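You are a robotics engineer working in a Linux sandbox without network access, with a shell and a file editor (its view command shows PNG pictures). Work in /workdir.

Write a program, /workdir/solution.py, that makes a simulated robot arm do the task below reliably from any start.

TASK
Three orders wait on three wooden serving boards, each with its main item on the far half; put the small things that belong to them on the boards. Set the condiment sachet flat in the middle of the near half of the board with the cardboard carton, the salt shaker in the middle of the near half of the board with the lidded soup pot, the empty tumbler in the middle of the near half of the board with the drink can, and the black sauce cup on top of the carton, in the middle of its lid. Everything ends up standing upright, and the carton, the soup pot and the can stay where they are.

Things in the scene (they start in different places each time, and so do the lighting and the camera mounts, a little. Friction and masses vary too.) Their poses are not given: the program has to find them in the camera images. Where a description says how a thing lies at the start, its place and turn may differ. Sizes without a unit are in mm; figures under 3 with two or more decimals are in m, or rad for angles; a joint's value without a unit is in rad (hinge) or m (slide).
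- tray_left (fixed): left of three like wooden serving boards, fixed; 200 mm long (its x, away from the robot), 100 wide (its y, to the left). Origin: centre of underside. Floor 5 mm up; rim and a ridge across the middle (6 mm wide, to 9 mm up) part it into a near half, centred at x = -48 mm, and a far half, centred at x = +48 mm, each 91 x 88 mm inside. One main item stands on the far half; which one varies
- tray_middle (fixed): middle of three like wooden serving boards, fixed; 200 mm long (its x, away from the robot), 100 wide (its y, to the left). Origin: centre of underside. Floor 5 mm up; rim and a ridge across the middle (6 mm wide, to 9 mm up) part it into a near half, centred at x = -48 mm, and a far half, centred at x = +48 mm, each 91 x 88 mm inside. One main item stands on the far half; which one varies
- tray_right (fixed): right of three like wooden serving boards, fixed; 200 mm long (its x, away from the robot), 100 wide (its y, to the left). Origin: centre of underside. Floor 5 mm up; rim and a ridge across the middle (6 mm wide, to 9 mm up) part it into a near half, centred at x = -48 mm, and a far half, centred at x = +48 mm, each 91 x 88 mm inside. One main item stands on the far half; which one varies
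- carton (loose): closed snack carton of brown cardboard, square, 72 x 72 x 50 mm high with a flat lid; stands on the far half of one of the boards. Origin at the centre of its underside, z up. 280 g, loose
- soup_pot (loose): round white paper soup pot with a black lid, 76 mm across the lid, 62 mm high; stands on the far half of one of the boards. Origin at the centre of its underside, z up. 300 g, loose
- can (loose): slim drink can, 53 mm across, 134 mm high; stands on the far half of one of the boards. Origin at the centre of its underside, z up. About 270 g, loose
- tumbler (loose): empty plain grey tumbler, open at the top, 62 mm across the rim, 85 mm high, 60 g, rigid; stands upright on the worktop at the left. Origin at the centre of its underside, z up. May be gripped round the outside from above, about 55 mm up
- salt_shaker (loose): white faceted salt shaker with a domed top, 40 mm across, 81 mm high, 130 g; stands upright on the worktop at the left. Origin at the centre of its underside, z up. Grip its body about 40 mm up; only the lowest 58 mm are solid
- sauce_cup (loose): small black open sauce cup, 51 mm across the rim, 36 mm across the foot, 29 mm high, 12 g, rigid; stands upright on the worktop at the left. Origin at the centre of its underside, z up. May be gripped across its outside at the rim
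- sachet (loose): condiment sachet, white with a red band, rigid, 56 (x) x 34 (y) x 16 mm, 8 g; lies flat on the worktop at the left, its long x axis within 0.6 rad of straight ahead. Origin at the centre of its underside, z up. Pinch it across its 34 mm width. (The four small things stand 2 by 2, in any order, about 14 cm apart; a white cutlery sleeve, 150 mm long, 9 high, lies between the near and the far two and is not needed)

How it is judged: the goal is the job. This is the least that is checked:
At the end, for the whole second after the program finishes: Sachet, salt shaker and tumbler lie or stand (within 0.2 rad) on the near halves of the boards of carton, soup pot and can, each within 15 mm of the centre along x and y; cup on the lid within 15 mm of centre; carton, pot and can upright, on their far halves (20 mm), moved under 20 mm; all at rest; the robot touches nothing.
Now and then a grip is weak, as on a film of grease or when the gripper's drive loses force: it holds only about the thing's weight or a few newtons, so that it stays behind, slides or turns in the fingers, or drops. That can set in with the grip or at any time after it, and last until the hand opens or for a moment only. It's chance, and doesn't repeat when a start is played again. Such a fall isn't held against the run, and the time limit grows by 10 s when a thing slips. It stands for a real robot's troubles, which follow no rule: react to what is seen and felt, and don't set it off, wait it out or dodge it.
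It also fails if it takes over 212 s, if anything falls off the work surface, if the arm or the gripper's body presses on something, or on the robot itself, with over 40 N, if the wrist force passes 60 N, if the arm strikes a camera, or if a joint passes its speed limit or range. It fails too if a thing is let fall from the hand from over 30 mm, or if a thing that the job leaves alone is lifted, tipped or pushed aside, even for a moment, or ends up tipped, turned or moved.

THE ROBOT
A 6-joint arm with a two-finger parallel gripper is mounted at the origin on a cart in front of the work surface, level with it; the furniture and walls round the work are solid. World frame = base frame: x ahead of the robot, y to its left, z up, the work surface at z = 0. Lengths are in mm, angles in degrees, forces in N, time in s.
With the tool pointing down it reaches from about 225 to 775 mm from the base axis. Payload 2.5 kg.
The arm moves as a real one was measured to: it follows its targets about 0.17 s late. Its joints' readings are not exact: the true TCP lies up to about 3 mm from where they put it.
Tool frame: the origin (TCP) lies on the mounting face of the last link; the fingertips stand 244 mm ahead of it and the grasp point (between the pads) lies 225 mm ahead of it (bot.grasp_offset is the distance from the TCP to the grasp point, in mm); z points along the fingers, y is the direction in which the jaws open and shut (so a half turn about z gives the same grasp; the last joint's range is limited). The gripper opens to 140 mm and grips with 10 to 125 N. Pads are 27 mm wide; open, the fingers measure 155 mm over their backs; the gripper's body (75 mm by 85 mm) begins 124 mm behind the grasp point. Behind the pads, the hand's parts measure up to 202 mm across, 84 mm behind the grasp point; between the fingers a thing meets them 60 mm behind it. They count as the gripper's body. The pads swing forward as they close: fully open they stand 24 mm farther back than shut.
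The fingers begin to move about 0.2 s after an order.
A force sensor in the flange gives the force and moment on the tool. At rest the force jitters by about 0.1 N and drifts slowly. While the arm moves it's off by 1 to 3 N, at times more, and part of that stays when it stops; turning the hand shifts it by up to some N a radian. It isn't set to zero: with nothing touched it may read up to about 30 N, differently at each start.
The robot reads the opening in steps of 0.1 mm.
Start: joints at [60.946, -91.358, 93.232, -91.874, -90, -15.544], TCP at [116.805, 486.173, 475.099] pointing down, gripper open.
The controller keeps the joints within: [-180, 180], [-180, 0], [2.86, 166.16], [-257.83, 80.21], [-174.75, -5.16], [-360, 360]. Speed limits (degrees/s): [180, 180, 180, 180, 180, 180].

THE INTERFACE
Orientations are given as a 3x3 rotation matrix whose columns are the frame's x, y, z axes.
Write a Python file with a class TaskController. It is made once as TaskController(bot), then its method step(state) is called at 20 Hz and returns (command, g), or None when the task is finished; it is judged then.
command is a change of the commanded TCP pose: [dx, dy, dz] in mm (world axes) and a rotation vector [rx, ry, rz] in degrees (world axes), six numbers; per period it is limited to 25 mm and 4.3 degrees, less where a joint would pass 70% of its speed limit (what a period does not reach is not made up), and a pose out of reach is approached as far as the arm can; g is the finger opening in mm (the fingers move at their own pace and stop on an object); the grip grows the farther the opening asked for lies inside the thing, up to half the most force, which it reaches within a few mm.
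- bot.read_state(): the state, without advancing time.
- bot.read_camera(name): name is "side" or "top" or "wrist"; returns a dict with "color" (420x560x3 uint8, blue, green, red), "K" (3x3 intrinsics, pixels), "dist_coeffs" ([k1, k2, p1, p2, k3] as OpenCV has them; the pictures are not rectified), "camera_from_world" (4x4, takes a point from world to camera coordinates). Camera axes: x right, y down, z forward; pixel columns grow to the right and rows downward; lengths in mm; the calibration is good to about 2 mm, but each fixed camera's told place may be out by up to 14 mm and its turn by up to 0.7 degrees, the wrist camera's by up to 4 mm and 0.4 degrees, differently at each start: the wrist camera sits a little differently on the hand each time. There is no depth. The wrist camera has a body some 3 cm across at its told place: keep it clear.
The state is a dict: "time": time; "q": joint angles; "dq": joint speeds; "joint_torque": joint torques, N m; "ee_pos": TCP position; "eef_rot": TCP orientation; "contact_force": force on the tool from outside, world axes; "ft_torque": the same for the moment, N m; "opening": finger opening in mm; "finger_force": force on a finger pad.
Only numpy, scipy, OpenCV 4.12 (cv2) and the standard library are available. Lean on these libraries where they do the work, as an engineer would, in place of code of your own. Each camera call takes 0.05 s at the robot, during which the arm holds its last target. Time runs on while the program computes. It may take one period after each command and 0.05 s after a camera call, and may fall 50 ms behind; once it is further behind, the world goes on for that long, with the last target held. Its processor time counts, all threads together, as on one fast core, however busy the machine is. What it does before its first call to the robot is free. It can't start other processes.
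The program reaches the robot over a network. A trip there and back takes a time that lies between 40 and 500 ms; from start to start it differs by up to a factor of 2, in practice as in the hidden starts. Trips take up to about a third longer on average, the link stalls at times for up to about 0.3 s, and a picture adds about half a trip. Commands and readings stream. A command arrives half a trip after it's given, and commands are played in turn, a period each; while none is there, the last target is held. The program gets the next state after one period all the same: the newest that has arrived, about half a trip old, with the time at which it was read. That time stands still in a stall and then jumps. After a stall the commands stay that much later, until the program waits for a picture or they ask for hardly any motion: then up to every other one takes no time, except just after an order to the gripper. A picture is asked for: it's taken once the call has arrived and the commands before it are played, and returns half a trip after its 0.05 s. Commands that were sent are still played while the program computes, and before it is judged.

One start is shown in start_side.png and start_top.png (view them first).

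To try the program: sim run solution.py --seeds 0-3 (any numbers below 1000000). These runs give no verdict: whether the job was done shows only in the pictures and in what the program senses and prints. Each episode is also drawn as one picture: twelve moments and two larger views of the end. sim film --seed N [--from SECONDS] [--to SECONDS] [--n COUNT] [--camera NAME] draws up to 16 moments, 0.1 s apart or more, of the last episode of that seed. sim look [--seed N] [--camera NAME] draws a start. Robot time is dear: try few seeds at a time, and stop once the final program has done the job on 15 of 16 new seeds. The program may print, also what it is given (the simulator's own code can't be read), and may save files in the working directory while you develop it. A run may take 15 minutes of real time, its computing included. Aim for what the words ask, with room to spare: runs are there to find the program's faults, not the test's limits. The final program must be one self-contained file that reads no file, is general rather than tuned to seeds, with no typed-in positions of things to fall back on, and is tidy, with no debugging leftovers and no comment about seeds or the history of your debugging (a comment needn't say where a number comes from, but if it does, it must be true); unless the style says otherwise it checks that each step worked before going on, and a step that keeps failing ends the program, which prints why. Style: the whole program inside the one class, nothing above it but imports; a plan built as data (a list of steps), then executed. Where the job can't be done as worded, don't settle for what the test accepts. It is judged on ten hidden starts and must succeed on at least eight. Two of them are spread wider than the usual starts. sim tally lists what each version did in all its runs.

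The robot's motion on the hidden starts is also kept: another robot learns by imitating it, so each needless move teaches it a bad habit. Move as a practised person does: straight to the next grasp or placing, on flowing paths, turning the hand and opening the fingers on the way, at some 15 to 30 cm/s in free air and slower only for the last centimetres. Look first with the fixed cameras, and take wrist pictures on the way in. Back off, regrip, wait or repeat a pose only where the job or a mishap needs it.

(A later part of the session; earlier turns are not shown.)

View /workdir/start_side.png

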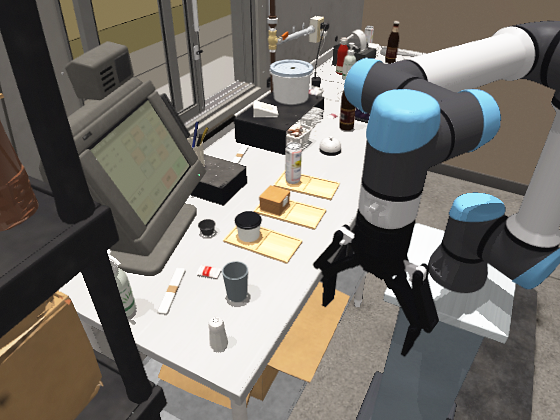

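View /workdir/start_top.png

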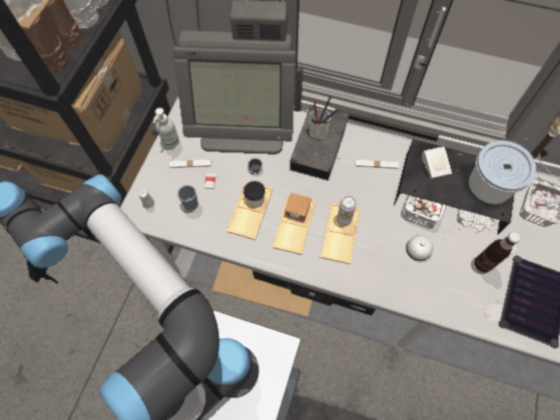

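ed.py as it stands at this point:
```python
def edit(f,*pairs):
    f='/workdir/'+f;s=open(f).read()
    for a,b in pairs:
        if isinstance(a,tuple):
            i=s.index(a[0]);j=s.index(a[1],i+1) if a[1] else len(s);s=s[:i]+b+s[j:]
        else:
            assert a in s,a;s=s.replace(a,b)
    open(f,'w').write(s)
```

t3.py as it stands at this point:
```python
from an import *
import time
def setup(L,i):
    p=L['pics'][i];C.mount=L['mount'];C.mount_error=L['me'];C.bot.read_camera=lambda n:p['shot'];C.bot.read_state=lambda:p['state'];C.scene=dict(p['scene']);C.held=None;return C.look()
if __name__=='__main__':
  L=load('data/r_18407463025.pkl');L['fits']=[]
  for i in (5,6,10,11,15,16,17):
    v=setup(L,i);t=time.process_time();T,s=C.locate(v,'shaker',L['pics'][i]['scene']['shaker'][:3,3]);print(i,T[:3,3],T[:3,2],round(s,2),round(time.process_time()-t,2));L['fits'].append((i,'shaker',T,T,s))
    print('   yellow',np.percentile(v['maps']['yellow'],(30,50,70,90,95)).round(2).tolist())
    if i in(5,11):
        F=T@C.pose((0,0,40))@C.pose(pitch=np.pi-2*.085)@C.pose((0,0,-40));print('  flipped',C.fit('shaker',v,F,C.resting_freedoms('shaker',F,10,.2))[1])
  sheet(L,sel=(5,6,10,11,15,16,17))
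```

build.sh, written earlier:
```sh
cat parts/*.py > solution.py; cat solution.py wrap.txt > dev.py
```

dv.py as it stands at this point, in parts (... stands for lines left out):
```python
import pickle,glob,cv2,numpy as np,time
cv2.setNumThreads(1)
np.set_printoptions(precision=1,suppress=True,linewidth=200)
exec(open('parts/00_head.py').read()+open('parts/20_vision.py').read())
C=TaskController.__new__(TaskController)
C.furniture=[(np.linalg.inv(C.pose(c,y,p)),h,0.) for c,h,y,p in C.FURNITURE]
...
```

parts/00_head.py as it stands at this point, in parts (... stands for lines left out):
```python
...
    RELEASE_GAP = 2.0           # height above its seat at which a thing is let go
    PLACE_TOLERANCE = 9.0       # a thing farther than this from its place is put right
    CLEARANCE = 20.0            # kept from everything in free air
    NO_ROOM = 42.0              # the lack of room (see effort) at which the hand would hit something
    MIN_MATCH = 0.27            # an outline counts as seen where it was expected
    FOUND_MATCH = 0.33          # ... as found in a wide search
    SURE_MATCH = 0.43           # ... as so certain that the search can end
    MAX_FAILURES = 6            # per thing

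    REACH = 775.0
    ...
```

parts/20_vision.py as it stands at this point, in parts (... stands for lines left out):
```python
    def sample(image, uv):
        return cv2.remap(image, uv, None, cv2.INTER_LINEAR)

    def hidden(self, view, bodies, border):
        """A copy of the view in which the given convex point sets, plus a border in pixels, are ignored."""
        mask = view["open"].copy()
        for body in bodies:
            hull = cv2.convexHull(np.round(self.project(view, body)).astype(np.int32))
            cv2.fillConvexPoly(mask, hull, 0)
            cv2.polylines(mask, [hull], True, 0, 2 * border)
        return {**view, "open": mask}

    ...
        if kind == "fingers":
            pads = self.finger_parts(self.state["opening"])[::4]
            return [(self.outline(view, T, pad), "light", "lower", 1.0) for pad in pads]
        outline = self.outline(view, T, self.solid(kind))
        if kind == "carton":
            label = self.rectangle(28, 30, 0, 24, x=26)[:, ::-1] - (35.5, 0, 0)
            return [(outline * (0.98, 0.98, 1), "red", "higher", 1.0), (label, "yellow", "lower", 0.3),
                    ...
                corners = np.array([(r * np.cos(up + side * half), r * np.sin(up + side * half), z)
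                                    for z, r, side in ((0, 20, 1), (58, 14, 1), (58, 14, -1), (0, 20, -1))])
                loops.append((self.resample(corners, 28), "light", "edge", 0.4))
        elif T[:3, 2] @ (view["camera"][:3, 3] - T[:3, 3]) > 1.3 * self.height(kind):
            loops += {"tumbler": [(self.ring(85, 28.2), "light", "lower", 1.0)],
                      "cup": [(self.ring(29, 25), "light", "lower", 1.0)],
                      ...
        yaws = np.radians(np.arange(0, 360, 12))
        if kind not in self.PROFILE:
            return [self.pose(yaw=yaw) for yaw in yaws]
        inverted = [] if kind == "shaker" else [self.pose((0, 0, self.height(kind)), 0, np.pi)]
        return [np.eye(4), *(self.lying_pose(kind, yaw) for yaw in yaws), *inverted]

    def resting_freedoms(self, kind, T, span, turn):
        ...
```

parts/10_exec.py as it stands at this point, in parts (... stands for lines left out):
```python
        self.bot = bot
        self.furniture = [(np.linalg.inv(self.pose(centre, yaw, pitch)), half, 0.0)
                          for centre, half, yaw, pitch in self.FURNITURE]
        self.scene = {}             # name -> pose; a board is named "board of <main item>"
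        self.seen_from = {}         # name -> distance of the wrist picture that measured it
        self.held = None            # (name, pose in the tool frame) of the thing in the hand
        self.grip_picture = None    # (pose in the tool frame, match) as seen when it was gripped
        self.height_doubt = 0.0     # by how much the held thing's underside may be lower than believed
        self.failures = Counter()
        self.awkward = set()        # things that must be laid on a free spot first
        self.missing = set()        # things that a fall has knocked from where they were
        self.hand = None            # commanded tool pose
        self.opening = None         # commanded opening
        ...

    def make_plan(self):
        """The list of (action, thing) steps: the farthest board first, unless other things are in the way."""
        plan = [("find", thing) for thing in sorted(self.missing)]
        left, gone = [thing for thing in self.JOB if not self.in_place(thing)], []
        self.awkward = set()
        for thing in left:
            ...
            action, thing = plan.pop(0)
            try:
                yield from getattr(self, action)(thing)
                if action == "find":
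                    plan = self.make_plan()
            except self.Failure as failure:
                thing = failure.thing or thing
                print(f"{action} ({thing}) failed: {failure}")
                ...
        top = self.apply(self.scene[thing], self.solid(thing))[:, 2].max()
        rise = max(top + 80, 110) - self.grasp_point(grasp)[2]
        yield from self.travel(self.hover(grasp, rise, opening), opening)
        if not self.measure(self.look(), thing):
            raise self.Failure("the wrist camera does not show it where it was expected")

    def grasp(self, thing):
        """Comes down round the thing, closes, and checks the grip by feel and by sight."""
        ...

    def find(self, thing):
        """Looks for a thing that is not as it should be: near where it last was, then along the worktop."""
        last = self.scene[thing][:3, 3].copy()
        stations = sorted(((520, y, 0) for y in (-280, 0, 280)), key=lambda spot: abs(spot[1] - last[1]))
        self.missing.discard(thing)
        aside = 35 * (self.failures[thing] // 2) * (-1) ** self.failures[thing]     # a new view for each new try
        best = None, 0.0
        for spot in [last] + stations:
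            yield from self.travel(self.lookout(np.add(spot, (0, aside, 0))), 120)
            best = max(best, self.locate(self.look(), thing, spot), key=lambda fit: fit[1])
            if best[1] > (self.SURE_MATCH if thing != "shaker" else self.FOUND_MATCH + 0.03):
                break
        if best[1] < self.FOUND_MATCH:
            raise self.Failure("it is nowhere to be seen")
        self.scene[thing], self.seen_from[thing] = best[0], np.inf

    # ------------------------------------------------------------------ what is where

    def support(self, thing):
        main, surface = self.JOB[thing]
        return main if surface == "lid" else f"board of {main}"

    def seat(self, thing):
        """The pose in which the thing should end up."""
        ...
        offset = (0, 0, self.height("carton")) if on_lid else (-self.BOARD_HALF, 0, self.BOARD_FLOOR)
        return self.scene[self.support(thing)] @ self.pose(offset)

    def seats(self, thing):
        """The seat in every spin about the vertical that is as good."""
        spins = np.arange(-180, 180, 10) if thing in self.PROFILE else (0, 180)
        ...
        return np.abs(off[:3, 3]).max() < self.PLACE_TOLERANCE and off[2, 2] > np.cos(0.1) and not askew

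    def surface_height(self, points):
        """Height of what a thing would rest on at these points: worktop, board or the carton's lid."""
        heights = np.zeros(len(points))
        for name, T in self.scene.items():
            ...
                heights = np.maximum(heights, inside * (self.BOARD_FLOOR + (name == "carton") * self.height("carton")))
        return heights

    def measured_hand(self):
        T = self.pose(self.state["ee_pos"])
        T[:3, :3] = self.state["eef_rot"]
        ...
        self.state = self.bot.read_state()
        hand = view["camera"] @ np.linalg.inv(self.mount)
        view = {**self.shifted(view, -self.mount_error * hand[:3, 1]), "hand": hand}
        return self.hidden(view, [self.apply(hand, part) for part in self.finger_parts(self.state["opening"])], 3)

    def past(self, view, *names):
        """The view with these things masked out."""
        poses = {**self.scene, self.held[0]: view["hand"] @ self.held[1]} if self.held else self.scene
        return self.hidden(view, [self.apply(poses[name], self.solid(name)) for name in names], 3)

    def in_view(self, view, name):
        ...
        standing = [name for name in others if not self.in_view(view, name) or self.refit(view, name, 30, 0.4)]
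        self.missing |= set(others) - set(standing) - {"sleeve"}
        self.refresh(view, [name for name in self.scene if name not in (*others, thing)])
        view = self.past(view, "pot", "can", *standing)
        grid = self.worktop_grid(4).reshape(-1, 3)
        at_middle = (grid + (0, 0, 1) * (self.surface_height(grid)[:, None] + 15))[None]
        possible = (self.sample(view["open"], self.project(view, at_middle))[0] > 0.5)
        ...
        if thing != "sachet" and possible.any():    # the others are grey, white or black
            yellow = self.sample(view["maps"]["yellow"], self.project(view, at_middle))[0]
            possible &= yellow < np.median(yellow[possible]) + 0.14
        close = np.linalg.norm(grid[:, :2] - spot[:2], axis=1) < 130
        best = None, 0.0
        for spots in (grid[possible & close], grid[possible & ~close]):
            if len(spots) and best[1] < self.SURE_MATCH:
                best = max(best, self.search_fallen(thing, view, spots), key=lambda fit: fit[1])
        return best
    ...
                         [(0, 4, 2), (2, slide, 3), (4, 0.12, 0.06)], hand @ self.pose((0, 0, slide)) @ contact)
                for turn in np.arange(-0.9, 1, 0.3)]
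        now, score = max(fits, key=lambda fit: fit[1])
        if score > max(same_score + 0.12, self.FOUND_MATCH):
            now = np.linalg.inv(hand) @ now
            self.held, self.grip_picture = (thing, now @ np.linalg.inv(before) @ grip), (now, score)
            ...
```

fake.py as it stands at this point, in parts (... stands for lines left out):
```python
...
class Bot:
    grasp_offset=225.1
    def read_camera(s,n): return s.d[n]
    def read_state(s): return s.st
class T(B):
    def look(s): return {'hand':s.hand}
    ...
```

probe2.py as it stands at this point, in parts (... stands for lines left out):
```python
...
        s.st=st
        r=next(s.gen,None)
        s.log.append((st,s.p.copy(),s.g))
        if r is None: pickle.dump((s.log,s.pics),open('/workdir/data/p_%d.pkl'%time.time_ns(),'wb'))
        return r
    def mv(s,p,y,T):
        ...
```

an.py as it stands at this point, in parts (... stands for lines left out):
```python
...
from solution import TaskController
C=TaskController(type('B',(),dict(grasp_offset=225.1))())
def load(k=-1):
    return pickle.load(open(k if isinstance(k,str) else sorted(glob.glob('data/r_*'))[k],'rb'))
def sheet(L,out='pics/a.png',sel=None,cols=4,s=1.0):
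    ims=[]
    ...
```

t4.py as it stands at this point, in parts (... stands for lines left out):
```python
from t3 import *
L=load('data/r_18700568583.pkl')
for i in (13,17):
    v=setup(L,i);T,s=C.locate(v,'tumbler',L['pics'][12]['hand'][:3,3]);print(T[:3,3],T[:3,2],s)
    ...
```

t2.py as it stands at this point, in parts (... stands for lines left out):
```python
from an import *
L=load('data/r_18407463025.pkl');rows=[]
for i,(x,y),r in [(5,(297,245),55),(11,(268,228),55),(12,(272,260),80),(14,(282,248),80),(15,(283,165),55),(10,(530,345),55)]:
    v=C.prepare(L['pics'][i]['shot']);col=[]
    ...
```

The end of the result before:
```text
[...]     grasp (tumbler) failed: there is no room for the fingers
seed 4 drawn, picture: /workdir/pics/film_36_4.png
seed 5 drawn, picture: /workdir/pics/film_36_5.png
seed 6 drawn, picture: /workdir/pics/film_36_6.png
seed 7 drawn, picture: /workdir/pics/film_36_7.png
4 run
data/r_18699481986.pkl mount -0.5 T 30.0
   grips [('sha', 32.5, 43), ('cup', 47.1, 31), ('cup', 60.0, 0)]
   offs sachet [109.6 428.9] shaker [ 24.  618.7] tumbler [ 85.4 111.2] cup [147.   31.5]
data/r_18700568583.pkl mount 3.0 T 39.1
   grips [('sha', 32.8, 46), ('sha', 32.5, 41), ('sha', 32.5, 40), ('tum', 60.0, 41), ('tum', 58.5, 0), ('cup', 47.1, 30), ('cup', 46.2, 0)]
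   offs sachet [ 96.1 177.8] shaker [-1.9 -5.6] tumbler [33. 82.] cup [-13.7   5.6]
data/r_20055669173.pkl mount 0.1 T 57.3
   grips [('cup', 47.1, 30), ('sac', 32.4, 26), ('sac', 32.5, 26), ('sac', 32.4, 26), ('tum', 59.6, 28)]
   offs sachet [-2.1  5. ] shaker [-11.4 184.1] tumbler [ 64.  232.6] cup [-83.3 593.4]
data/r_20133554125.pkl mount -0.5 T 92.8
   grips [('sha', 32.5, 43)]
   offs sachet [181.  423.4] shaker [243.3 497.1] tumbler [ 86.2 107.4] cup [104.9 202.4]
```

```bash
cd /workdir; python3 - <<'E'
from an import *
ims=[]
for f,sel in (('r_20133554125',(5,6,7,8)),('r_20055669173',None),('bump_20159483187',None)):
    L=load('data/%s.pkl'%f);print([(i,p['stage'][0][:4],p['stage'][1][:3],round(p['state']['time'])) for i,p in enumerate(L['pics']) if p['stage'] and len(p['stage'])>1])
    n=len(L['pics'])
    for i in sel or (range(n-11,n-3) if f[0]=='r' else range(n-8,n)): sheet(L,'/tmp/x.png',sel=[i],cols=1);ims.append(cv2.imread('/tmp/x.png'))
cv2.imwrite('pics/a.png',np.vstack([np.hstack(ims[i:i+4]) for i in range(0,20,4)]))
E
sim film --seed 7 --from 5 --to 36.2 --n 16 --camera wrist
```

View /workdir/pics/a.png

View /workdir/pics/film_36_7.png

View /workdir/pics/film_36_6.png

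```text
[(3, 'appr', 'sha', 5), (4, 'gras', 'sha', 7), (5, 'find', 'sha', 10), (6, 'find', 'sha', 15), (7, 'find', 'sha', 19), (8, 'find', 'sac', 24), (9, 'appr', 'sha', 29), (10, 'find', 'sha', 30), (11, 'find', 'sha', 34), (12, 'find', 'sha', 38), (13, 'find', 'sha', 42), (14, 'find', 'sha', 47), (15, 'find', 'sha', 50), (16, 'find', 'sha', 55), (17, 'find', 'sha', 63), (18, 'find', 'sha', 66), (19, 'find', 'sha', 70), (20, 'find', 'sha', 76), (21, 'find', 'sha', 81), (22, 'find', 'sha', 84), (23, 'find', 'sha', 88), (24, 'find', 'sha', 93)]
[(3, 'appr', 'cup', 4), (4, 'gras', 'cup', 6), (5, 'find', 'cup', 10), (6, 'appr', 'sac', 15), (7, 'gras', 'sac', 16), (8, 'find', 'sac', 20), (9, 'appr', 'sac', 24), (10, 'gras', 'sac', 26), (11, 'carr', 'sac', 28), (12, 'set_', 'sac', 30), (13, 'appr', 'tum', 33), (14, 'gras', 'tum', 35), (15, 'find', 'tum', 39), (16, 'appr', 'tum', 43), (17, 'find', 'tum', 44), (18, 'appr', 'tum', 47), (19, 'find', 'tum', 49), (20, 'appr', 'tum', 53), (21, 'find', 'tum', 55), (22, 'appr', 'tum', 58)]
[(3, 'appr', 'sha', 4), (4, 'gras', 'sha', 6), (5, 'find', 'sha', 10), (6, 'appr', 'sha', 13), (7, 'gras', 'sha', 16), (8, 'carr', 'sha', 19), (9, 'set_', 'sha', 22), (10, 'find', 'sha', 25), (11, 'appr', 'tum', 29), (12, 'gras', 'tum', 31), (13, 'carr', 'tum', 33), (14, 'find', 'tum', 35), (15, 'find', 'tum', 37), (16, 'appr', 'tum', 41), (17, 'find', 'tum', 42), (18, 'appr', 'tum', 46), (19, 'gras', 'tum', 48), (20, 'find', 'tum', 53), (21, 'appr', 'tum', 57), (22, 'gras', 'tum', 59), (23, 'carr', 'tum', 61), (24, 'set_', 'tum', 65), (25, 'find', 'tum', 67), (26, 'appr', 'cup', 70), (27, 'gras', 'cup', 71), (28, 'carr', 'cup', 73), (29, 'find', 'cup', 75), (30, 'appr', 'cup', 78), (31, 'gras', 'cup', 80), (32, 'carr', 'cup', 83), (33, 'set_', 'cup', 88), (34, 'find', 'cup', 90), (35, 'appr', 'cup', 93), (36, 'gras', 'cup', 95), (37, 'find', 'cup', 101), (38, 'appr', 'cup', 104), (39, 'gras', 'cup', 106)]
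picture: /workdir/pics/part_2_7.png
```

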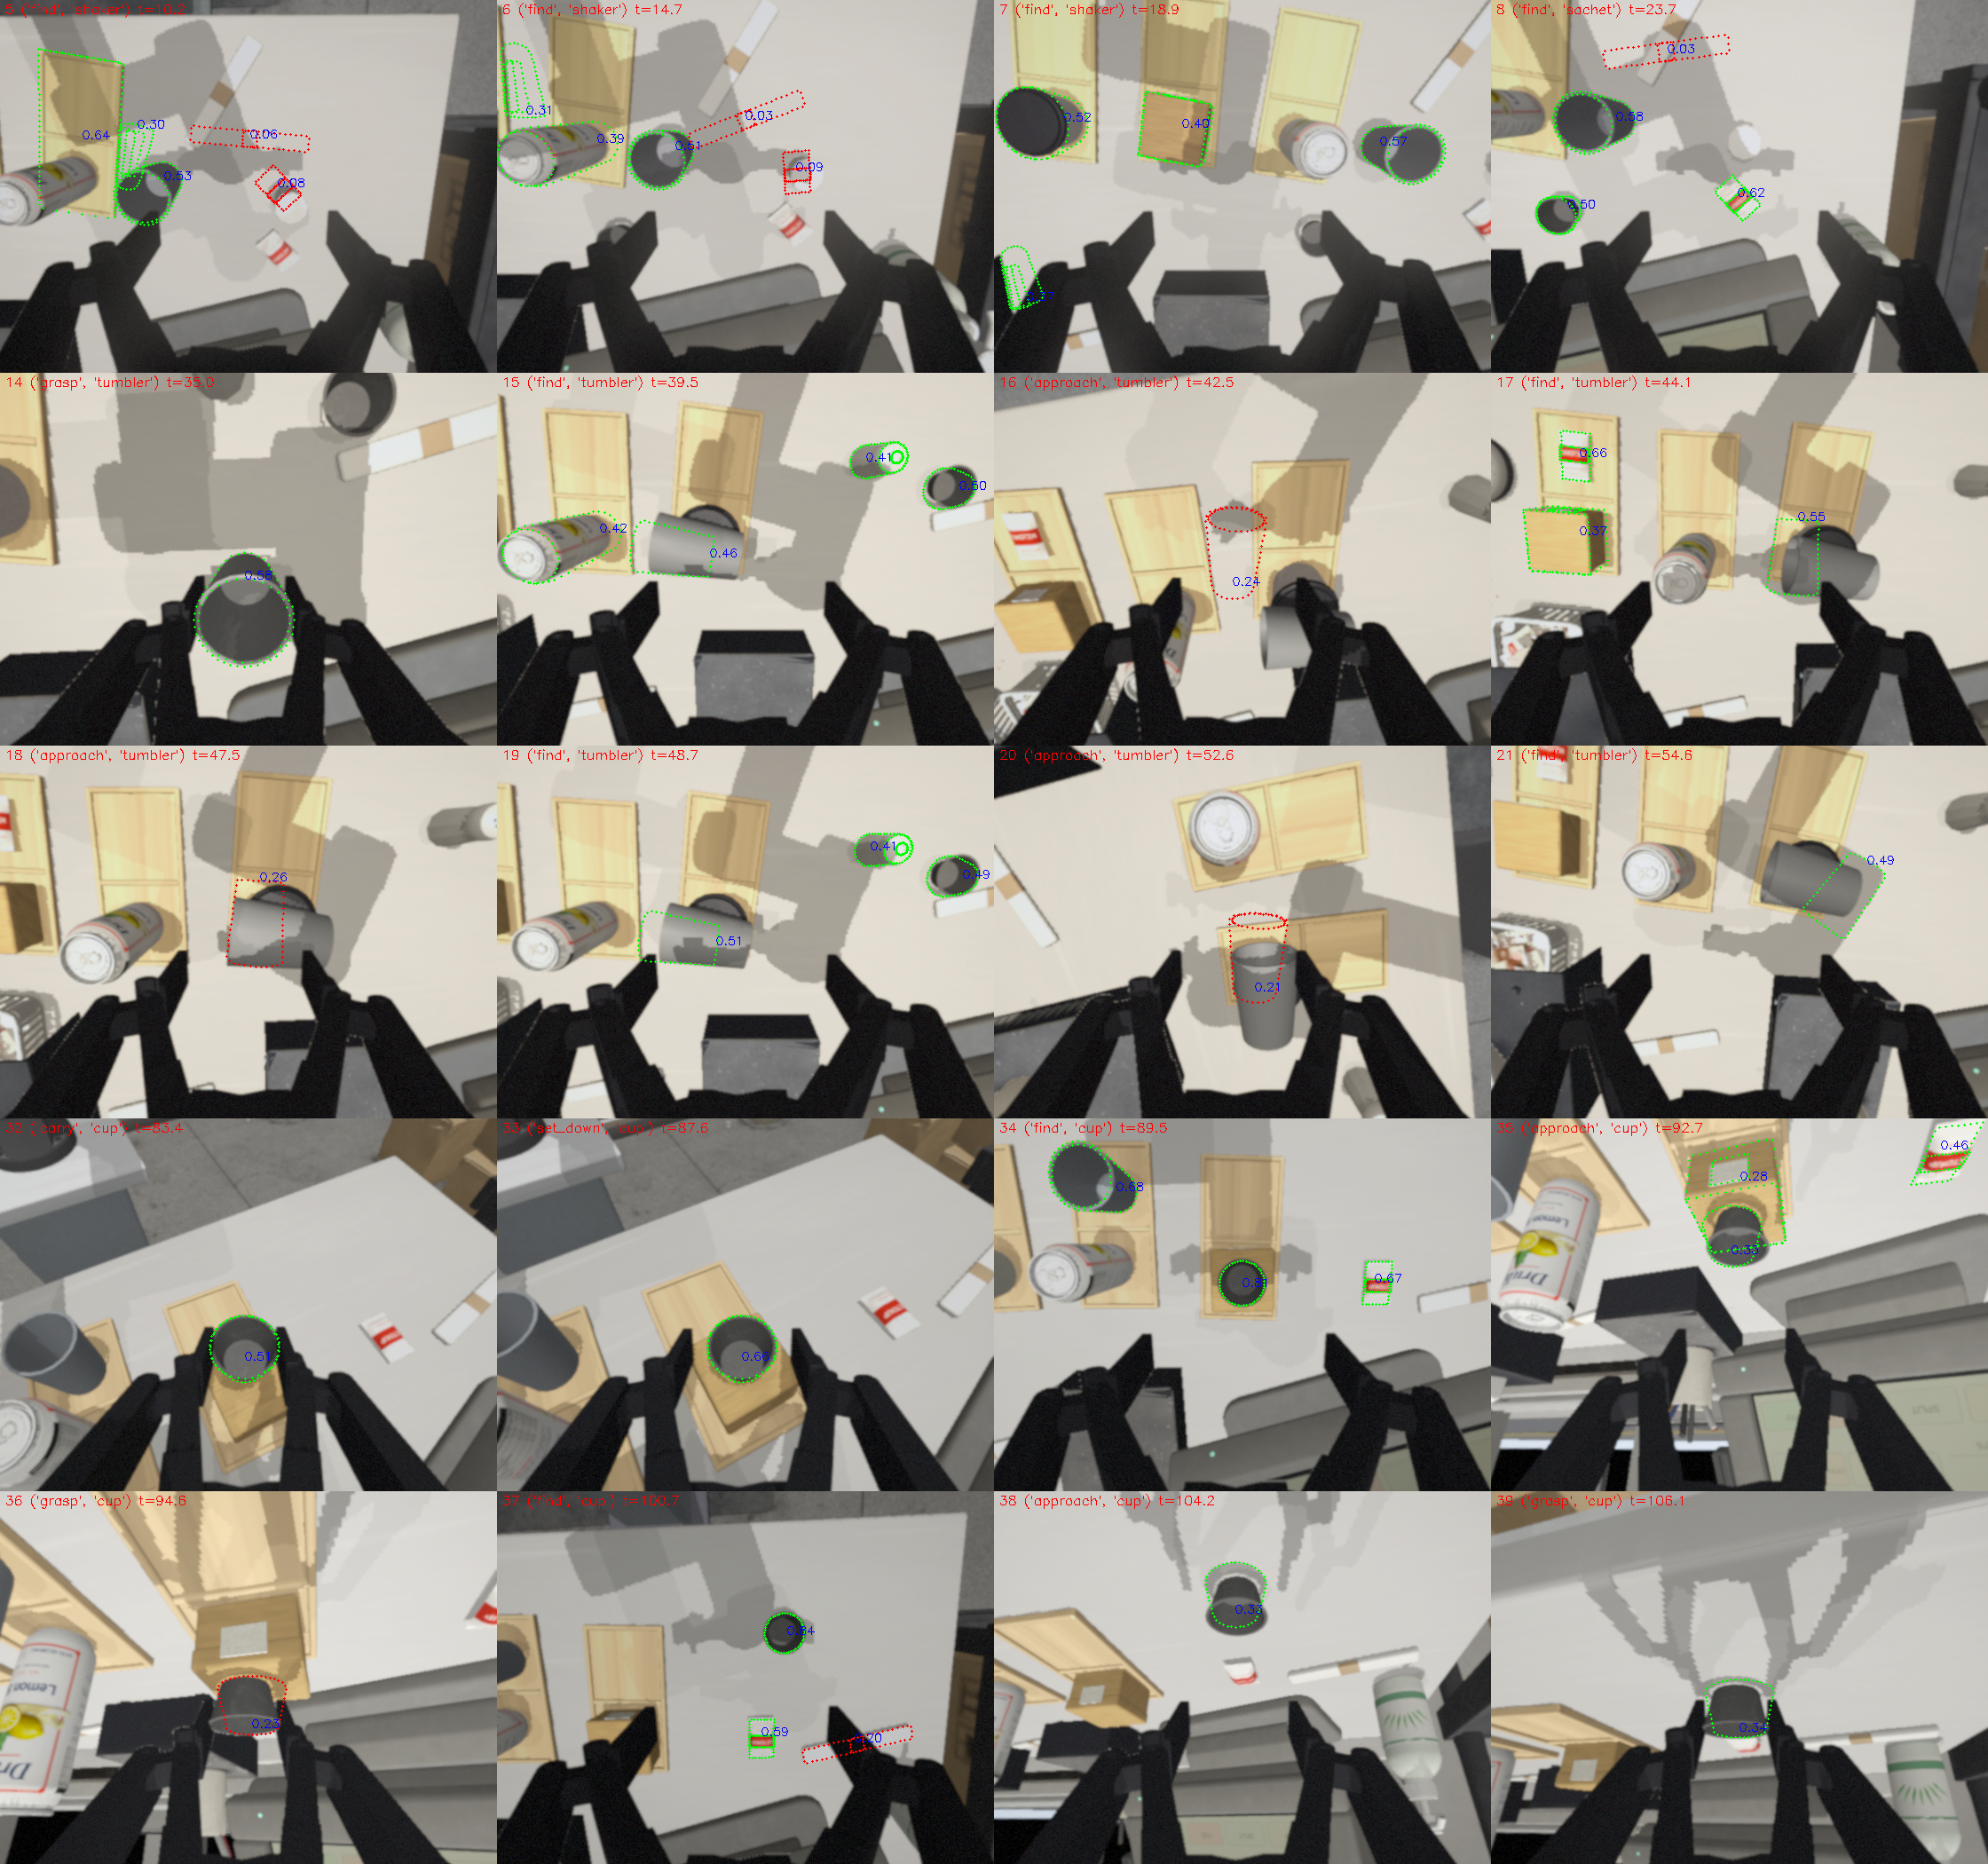

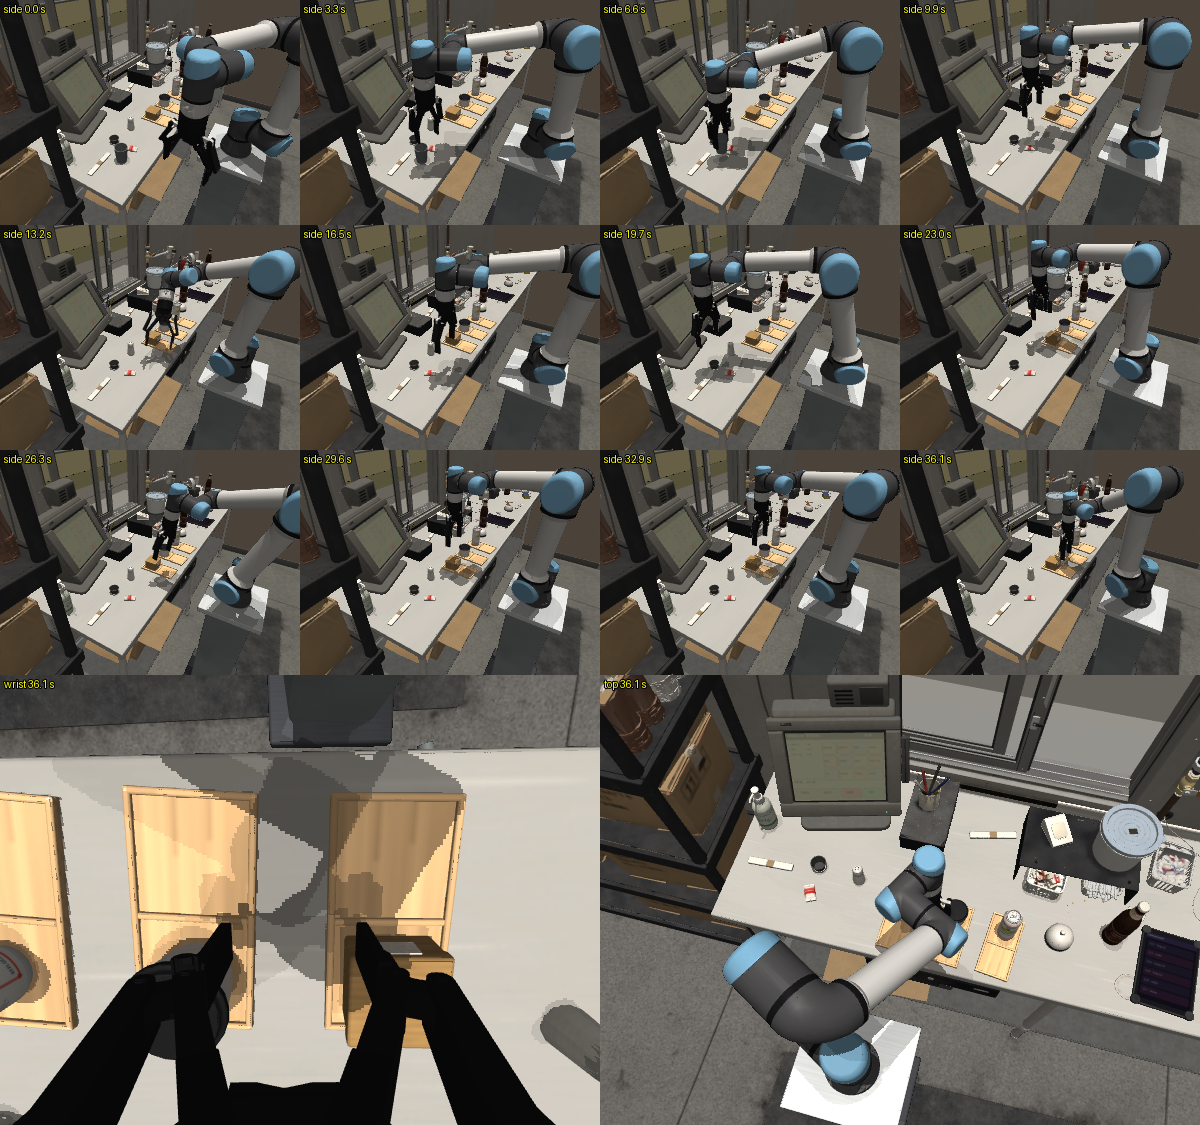

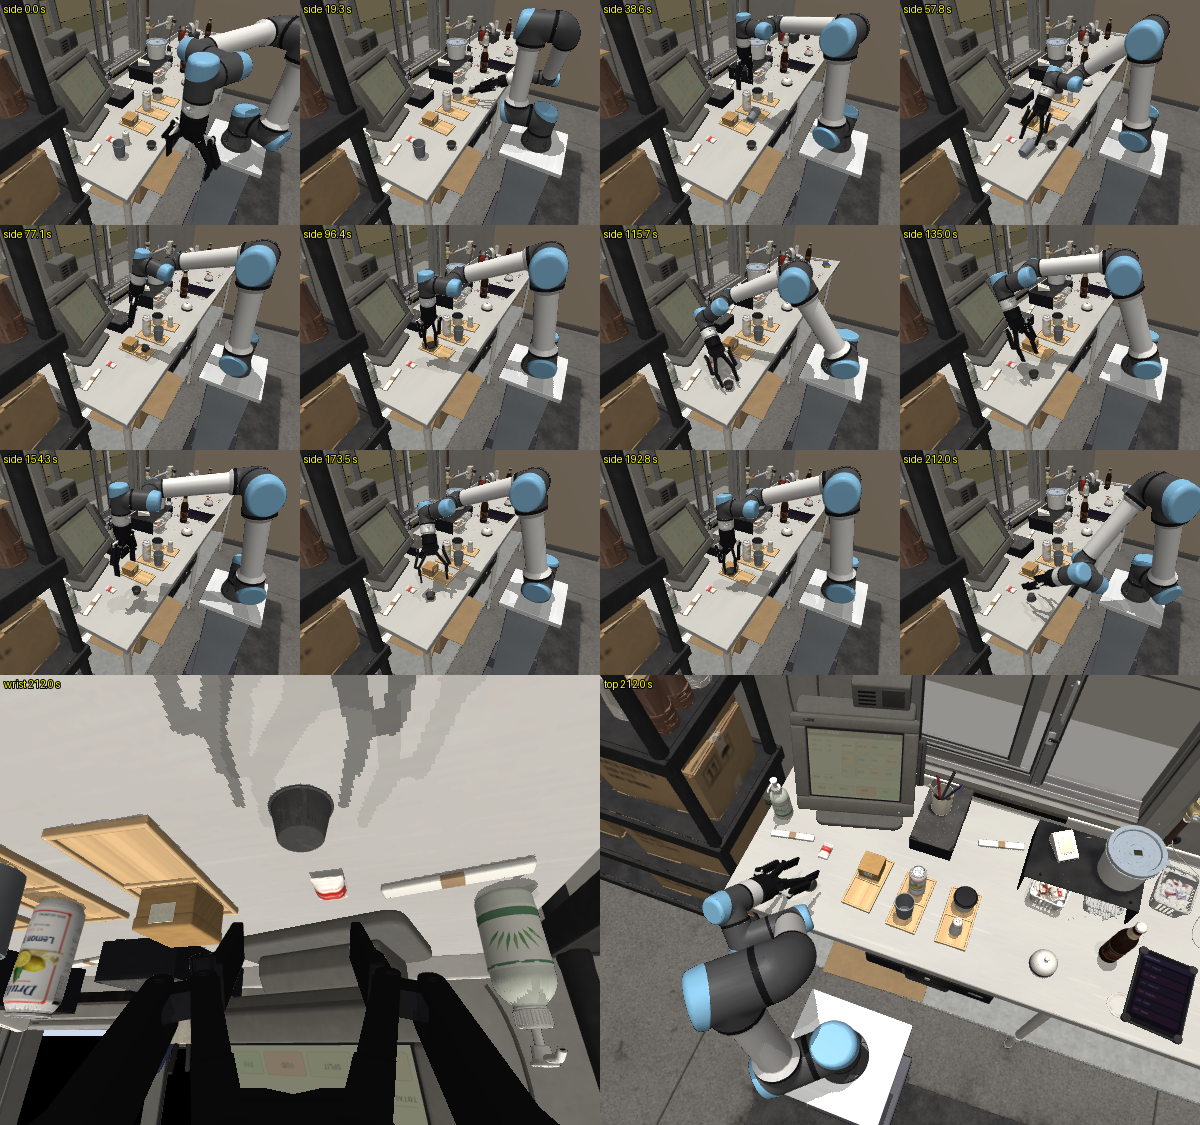

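```bash
cd /workdir; python3 - <<'E'
from ed import edit
edit('parts/00_head.py',("NO_ROOM = 42.0 ","NO_ROOM = 25.0 "),("at which the hand would hit something","at which the hand might hit something"),
(('    MIN_MATCH =','    MAX_FAILURES'),'''    MIN_MATCH = 0.27            # an outline counts as seen where it was expected
    FOUND_MATCH = {"sachet": 0.4, "shaker": 0.34, "tumbler": 0.42, "cup": 0.42}     # ... or where it was not
'''),("MAX_FAILURES = 6            # per thing","MAX_FAILURES = 5            # per thing\n    MAX_SEARCHES = 9            # per thing"))
edit('parts/20_vision.py',
('''    def hidden(self, view, bodies, border):
        """A copy of the view in which the given convex point sets, plus a border in pixels, are ignored."""''','''    def hidden(self, view, bodies, border, filled=True):
        """A copy of the view in which these convex point sets (or just their outlines) are ignored, with a border."""'''),
("            cv2.fillConvexPoly(mask, hull, 0)\n","            if filled:\n                cv2.fillConvexPoly(mask, hull, 0)\n"),
('''        inverted = [] if kind == "shaker" else [self.pose((0, 0, self.height(kind)), 0, np.pi)]
        return [np.eye(4), *(self.lying_pose(kind, yaw) for yaw in yaws), *inverted]''','''        inverted = self.pose((0, 0, self.PROFILE[kind][1][0]), 0, np.pi)
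        return [np.eye(4), inverted, *(self.lying_pose(kind, yaw) for yaw in yaws)]'''),
('''        outline = self.outline(view, T, self.solid(kind))
''','''        body = self.solid(kind)
        if kind == "shaker" and self.posture(T) == "inverted":      # it then rests on its shoulder
            body = body[body[:, 2] <= self.PROFILE[kind][1][0]]
        outline = self.outline(view, T, body)
'''),
('''        elif T[:3, 2] @ (view''','''        elif kind == "shaker" and self.posture(T) == "inverted":
            loops.append((self.ring(0, 19.5), "any", "edge", 0.7))
        elif T[:3, 2] @ (view'''))
edit('parts/10_exec.py',
('''        self.failures = Counter()
''','''        self.failures, self.searches = Counter(), Counter()
'''),
('''                if action == "find":
                    plan = self.make_plan()
''','''                if action == "find" or self.surprised:
                    plan = self.make_plan()
'''),
('''        plan = [("find", thing) for thing in sorted(self.missing)]
''','''        self.surprised = False
        plan = [("find", thing) for thing in sorted(self.missing)]
'''),
('''        self.missing = set()''','''        self.surprised = False      # a closer look has shown that a thing rests otherwise than planned for
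        self.missing = set()'''),
('''        if not self.measure(self.look(), thing):
            raise self.Failure("the wrist camera does not show it where it was expected")
''','''        view, expected = self.look(), self.scene[thing]
        if self.searches[thing]:
            # After a fall it may have rolled on, or have been misjudged from afar.
            spots = self.worktop_grid(4).reshape(-1, 3)
            spots = spots[np.linalg.norm((spots - self.middle(thing))[:, :2], axis=1) < 40]
            T, score = self.search_fallen(thing, view, spots) if len(spots) else (None, 0)
            seen = score > self.FOUND_MATCH[thing]
            if seen:
                self.scene[thing], self.surprised = T, T[:3, 2] @ expected[:3, 2] < 0.7
        else:
            seen = self.measure(view, thing)
        if not seen:
            raise self.Failure("the wrist camera does not show it where it was expected")
'''),
(('        last = self.scene[thing]','    # ------------------------------------------------------------------ what is where'),'''        self.missing.discard(thing)
        self.searches[thing] += 1
        if self.searches[thing] > self.MAX_SEARCHES:
            raise self.Failure("it will not stay upright in its place")
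        last = self.middle(thing)
        stations = sorted(((520, y, 0) for y in (-280, 0, 280)), key=lambda spot: abs(spot[1] - last[1]))
        # From a little to one side, which way up it is shows better; a new try gets a new view.
        aside = np.array([0, 90 * (-1) ** self.searches[thing], 0])
        for spot in [last] + stations:
            yield from self.travel(self.lookout(spot + aside), 120)
            T, score = self.locate(self.look(), thing, last)
            if score > self.FOUND_MATCH[thing]:
                self.scene[thing] = T
                return
        self.failures[thing] += 1
        raise self.Failure("it is nowhere to be seen")

'''),
('''    def seats(self''','''    def middle(self, thing):
        return self.scene[thing][:3, 3] + self.height(thing) / 2 * self.scene[thing][:3, 2]

    def seats(self'''),
(('        """Height of what a thing would rest on','    def measured_hand'),'''        """Height of what a thing would rest on at these points: the worktop, a board or a lid."""
        heights = np.zeros(len(points))
        for name, T in self.scene.items():
            kind = name.split()[0]
            if kind in ("board", "carton", "pot"):
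                inside = self.distance(points * (1, 1, 0) + (0, 0, 7), [self.body(kind, T)]) < 0
                heights = np.maximum(heights, inside * (self.BOARD_FLOOR + (kind != "board") * self.height(kind)))
        return heights

'''),
('''        view = self.past(view, "pot", "can", *standing)
''','''        view = self.past(view, "can", *standing)
'''),
('''        close = np.linalg.norm(grid''','''        # Edges that are known to be something else must not pass for the thing's.
        known = [self.apply(T, self.solid(name.split()[0])) for name, T in self.scene.items()
                 if name.split()[0] in ("board", "carton", "pot")]
        view = self.hidden(self.hidden(view, known, 3, filled=False), self.furniture_corners, 0)
        close = np.linalg.norm(grid'''),
("best[1] < self.SURE_MATCH:","best[1] < self.FOUND_MATCH[thing] + 0.05:"),
("max(same_score + 0.12, self.FOUND_MATCH)","max(same_score + 0.12, self.MIN_MATCH + 0.05)"),
('''        self.scene = {} ''','''        cube = np.array(list(itertools.product((-1, 1), repeat=3)))
        self.furniture_corners = [self.apply(np.linalg.inv(inverse), cube * half)
                                  for inverse, half, _ in self.furniture if half[2] < 100]
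        self.scene = {} '''))
edit('parts/20_vision.py',("cv2.polylines(mask, [hull], True, 0, 2 * border)","cv2.polylines(mask, [hull], True, 0, 2 * border + 1)"))
edit('parts/10_exec.py',('self.solid(name)) for name in names], 3)','self.solid(name)) for name in names], 2)'),('self.state["opening"])], 3)','self.state["opening"])], 2)'))
edit('wrap.txt',("        return c\n","        s.rec(s.log['pics'][-1]); return c\n"),("    def read_state(s)","""    def rec(s, pic):
        L=s.log; n=s.__dict__.setdefault('n',[0,0]); f=s.__dict__.setdefault('f',None) or open('/workdir/data/i_%d.pkl'%(time.time_ns()//1000%10**11),'wb')
        if s.f is None: print(f.name)
        s.f=f; pickle.dump((pic,L['steps'][n[0]:],L['fits'][n[1]:],s.owner.mount,s.owner.mount_error),f); f.flush(); s.n=[len(L['steps']),len(L['fits'])]
    def read_state(s)"""),
(("        if r is not None and not","        if r is None:"),""),
(("            s.log['scene']=s.scene","        return r\n"),"            s.stage=('end',); s.bot.read_camera('side')\n"))
edit('an.py',("    return pickle.load(open(k if isinstance(k,str) else sorted(glob.glob('data/r_*'))[k],'rb'))","""    f=open(k if isinstance(k,str) else sorted(glob.glob('data/i_*'))[k],'rb')
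    if '/i_' not in f.name: return pickle.load(f)
    L=dict(pics=[],steps=[],fits=[])
    try:
        while True:
            p,s,ft,L['mount'],L['me']=pickle.load(f);L['pics'].append(p);L['steps']+=s;L['fits']+=ft;L['scene']=p['scene']
    except Exception: return L"""))
edit('sm.py',("data/r_*","data/i_*"))
E
sh build.sh; cat > t5.py <<'E'
from t3 import *
cases=[('r_20133554125',(5,6,7,8),'shaker'),('r_20055669173',(15,17,19,21),'tumbler'),('bump_20159483187',(5,10),'shaker'),('bump_20159483187',(14,15,17,20),'tumbler'),('bump_20159483187',(29,34,37),'cup'),('r_18700568583',(13,),'tumbler'),('r_18407463025',(5,10),'shaker')]
ims=[]
for f,sel,th in cases:
  L=load('data/%s.pkl'%f)
  for i in sel:
    v=setup(L,i);t=time.process_time();T,s=C.locate(v,th,L['pics'][i]['hand'][:3,3]);print(f,i,th,C.posture(T),T[:3,3],round(s,2),round(time.process_time()-t,1));L['fits']=[(i,th,T,T,s)]
    sheet(L,'/tmp/x.png',sel=[i],cols=1,s=.85);ims.append(cv2.imread('/tmp/x.png'))
cv2.imwrite('pics/a.png',np.vstack([np.hstack(ims[i:i+4]) for i in range(0,20,4)]))
E
OMP_NUM_THREADS=1 python3 t5.py
```

View /workdir/pics/a.png

```text
r_20133554125 5 shaker inverted [542.1 361.3  58. ] 0.43 8.4
r_20133554125 6 shaker inverted [543.1 360.   58. ] 0.38 3.9
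r_20133554125 7 shaker inverted [502.1  68.9  63. ] 0.41 1.0
r_20133554125 8 shaker inverted [543.1 362.3  58. ] 0.45 4.9
r_20055669173 15 tumbler lying [571.6 -37.4  91.4] 0.69 0.7
r_20055669173 17 tumbler lying [573.3 -38.5  91.4] 0.58 0.9
r_20055669173 19 tumbler lying [571.2 -37.9  91.4] 0.72 0.8
r_20055669173 21 tumbler lying [572.1 -37.4  91.4] 0.63 0.6
bump_20159483187 5 shaker lying [489.2  31.6  19.6] 0.42 0.9
bump_20159483187 10 shaker upright [ 473.9 -188.2    5. ] 0.53 1.0
bump_20159483187 14 tumbler lying [513.3  47.3  24.4] 0.45 2.2
bump_20159483187 15 tumbler lying [507.3  47.8  24.4] 0.52 1.3
bump_20159483187 17 tumbler lying [479.3  83.9  24.4] 0.79 1.0
bump_20159483187 20 tumbler lying [467.4 377.   24.4] 0.77 1.1
bump_20159483187 29 cup lying [481.9 138.4  22.4] 0.58 1.0
bump_20159483187 34 cup inverted [583.7 131.6  84. ] 0.82 1.0
bump_20159483187 37 cup inverted [455.9 340.8  29. ] 0.84 1.1
r_18700568583 13 tumbler lying [486.6  -5.7  24.4] 0.44 2.3
r_18407463025 5 shaker lying [602.9 289.6  19.6] 0.44 3.0
r_18407463025 10 shaker lying [437.4 -93.9  74.6] 0.38 3.0
```

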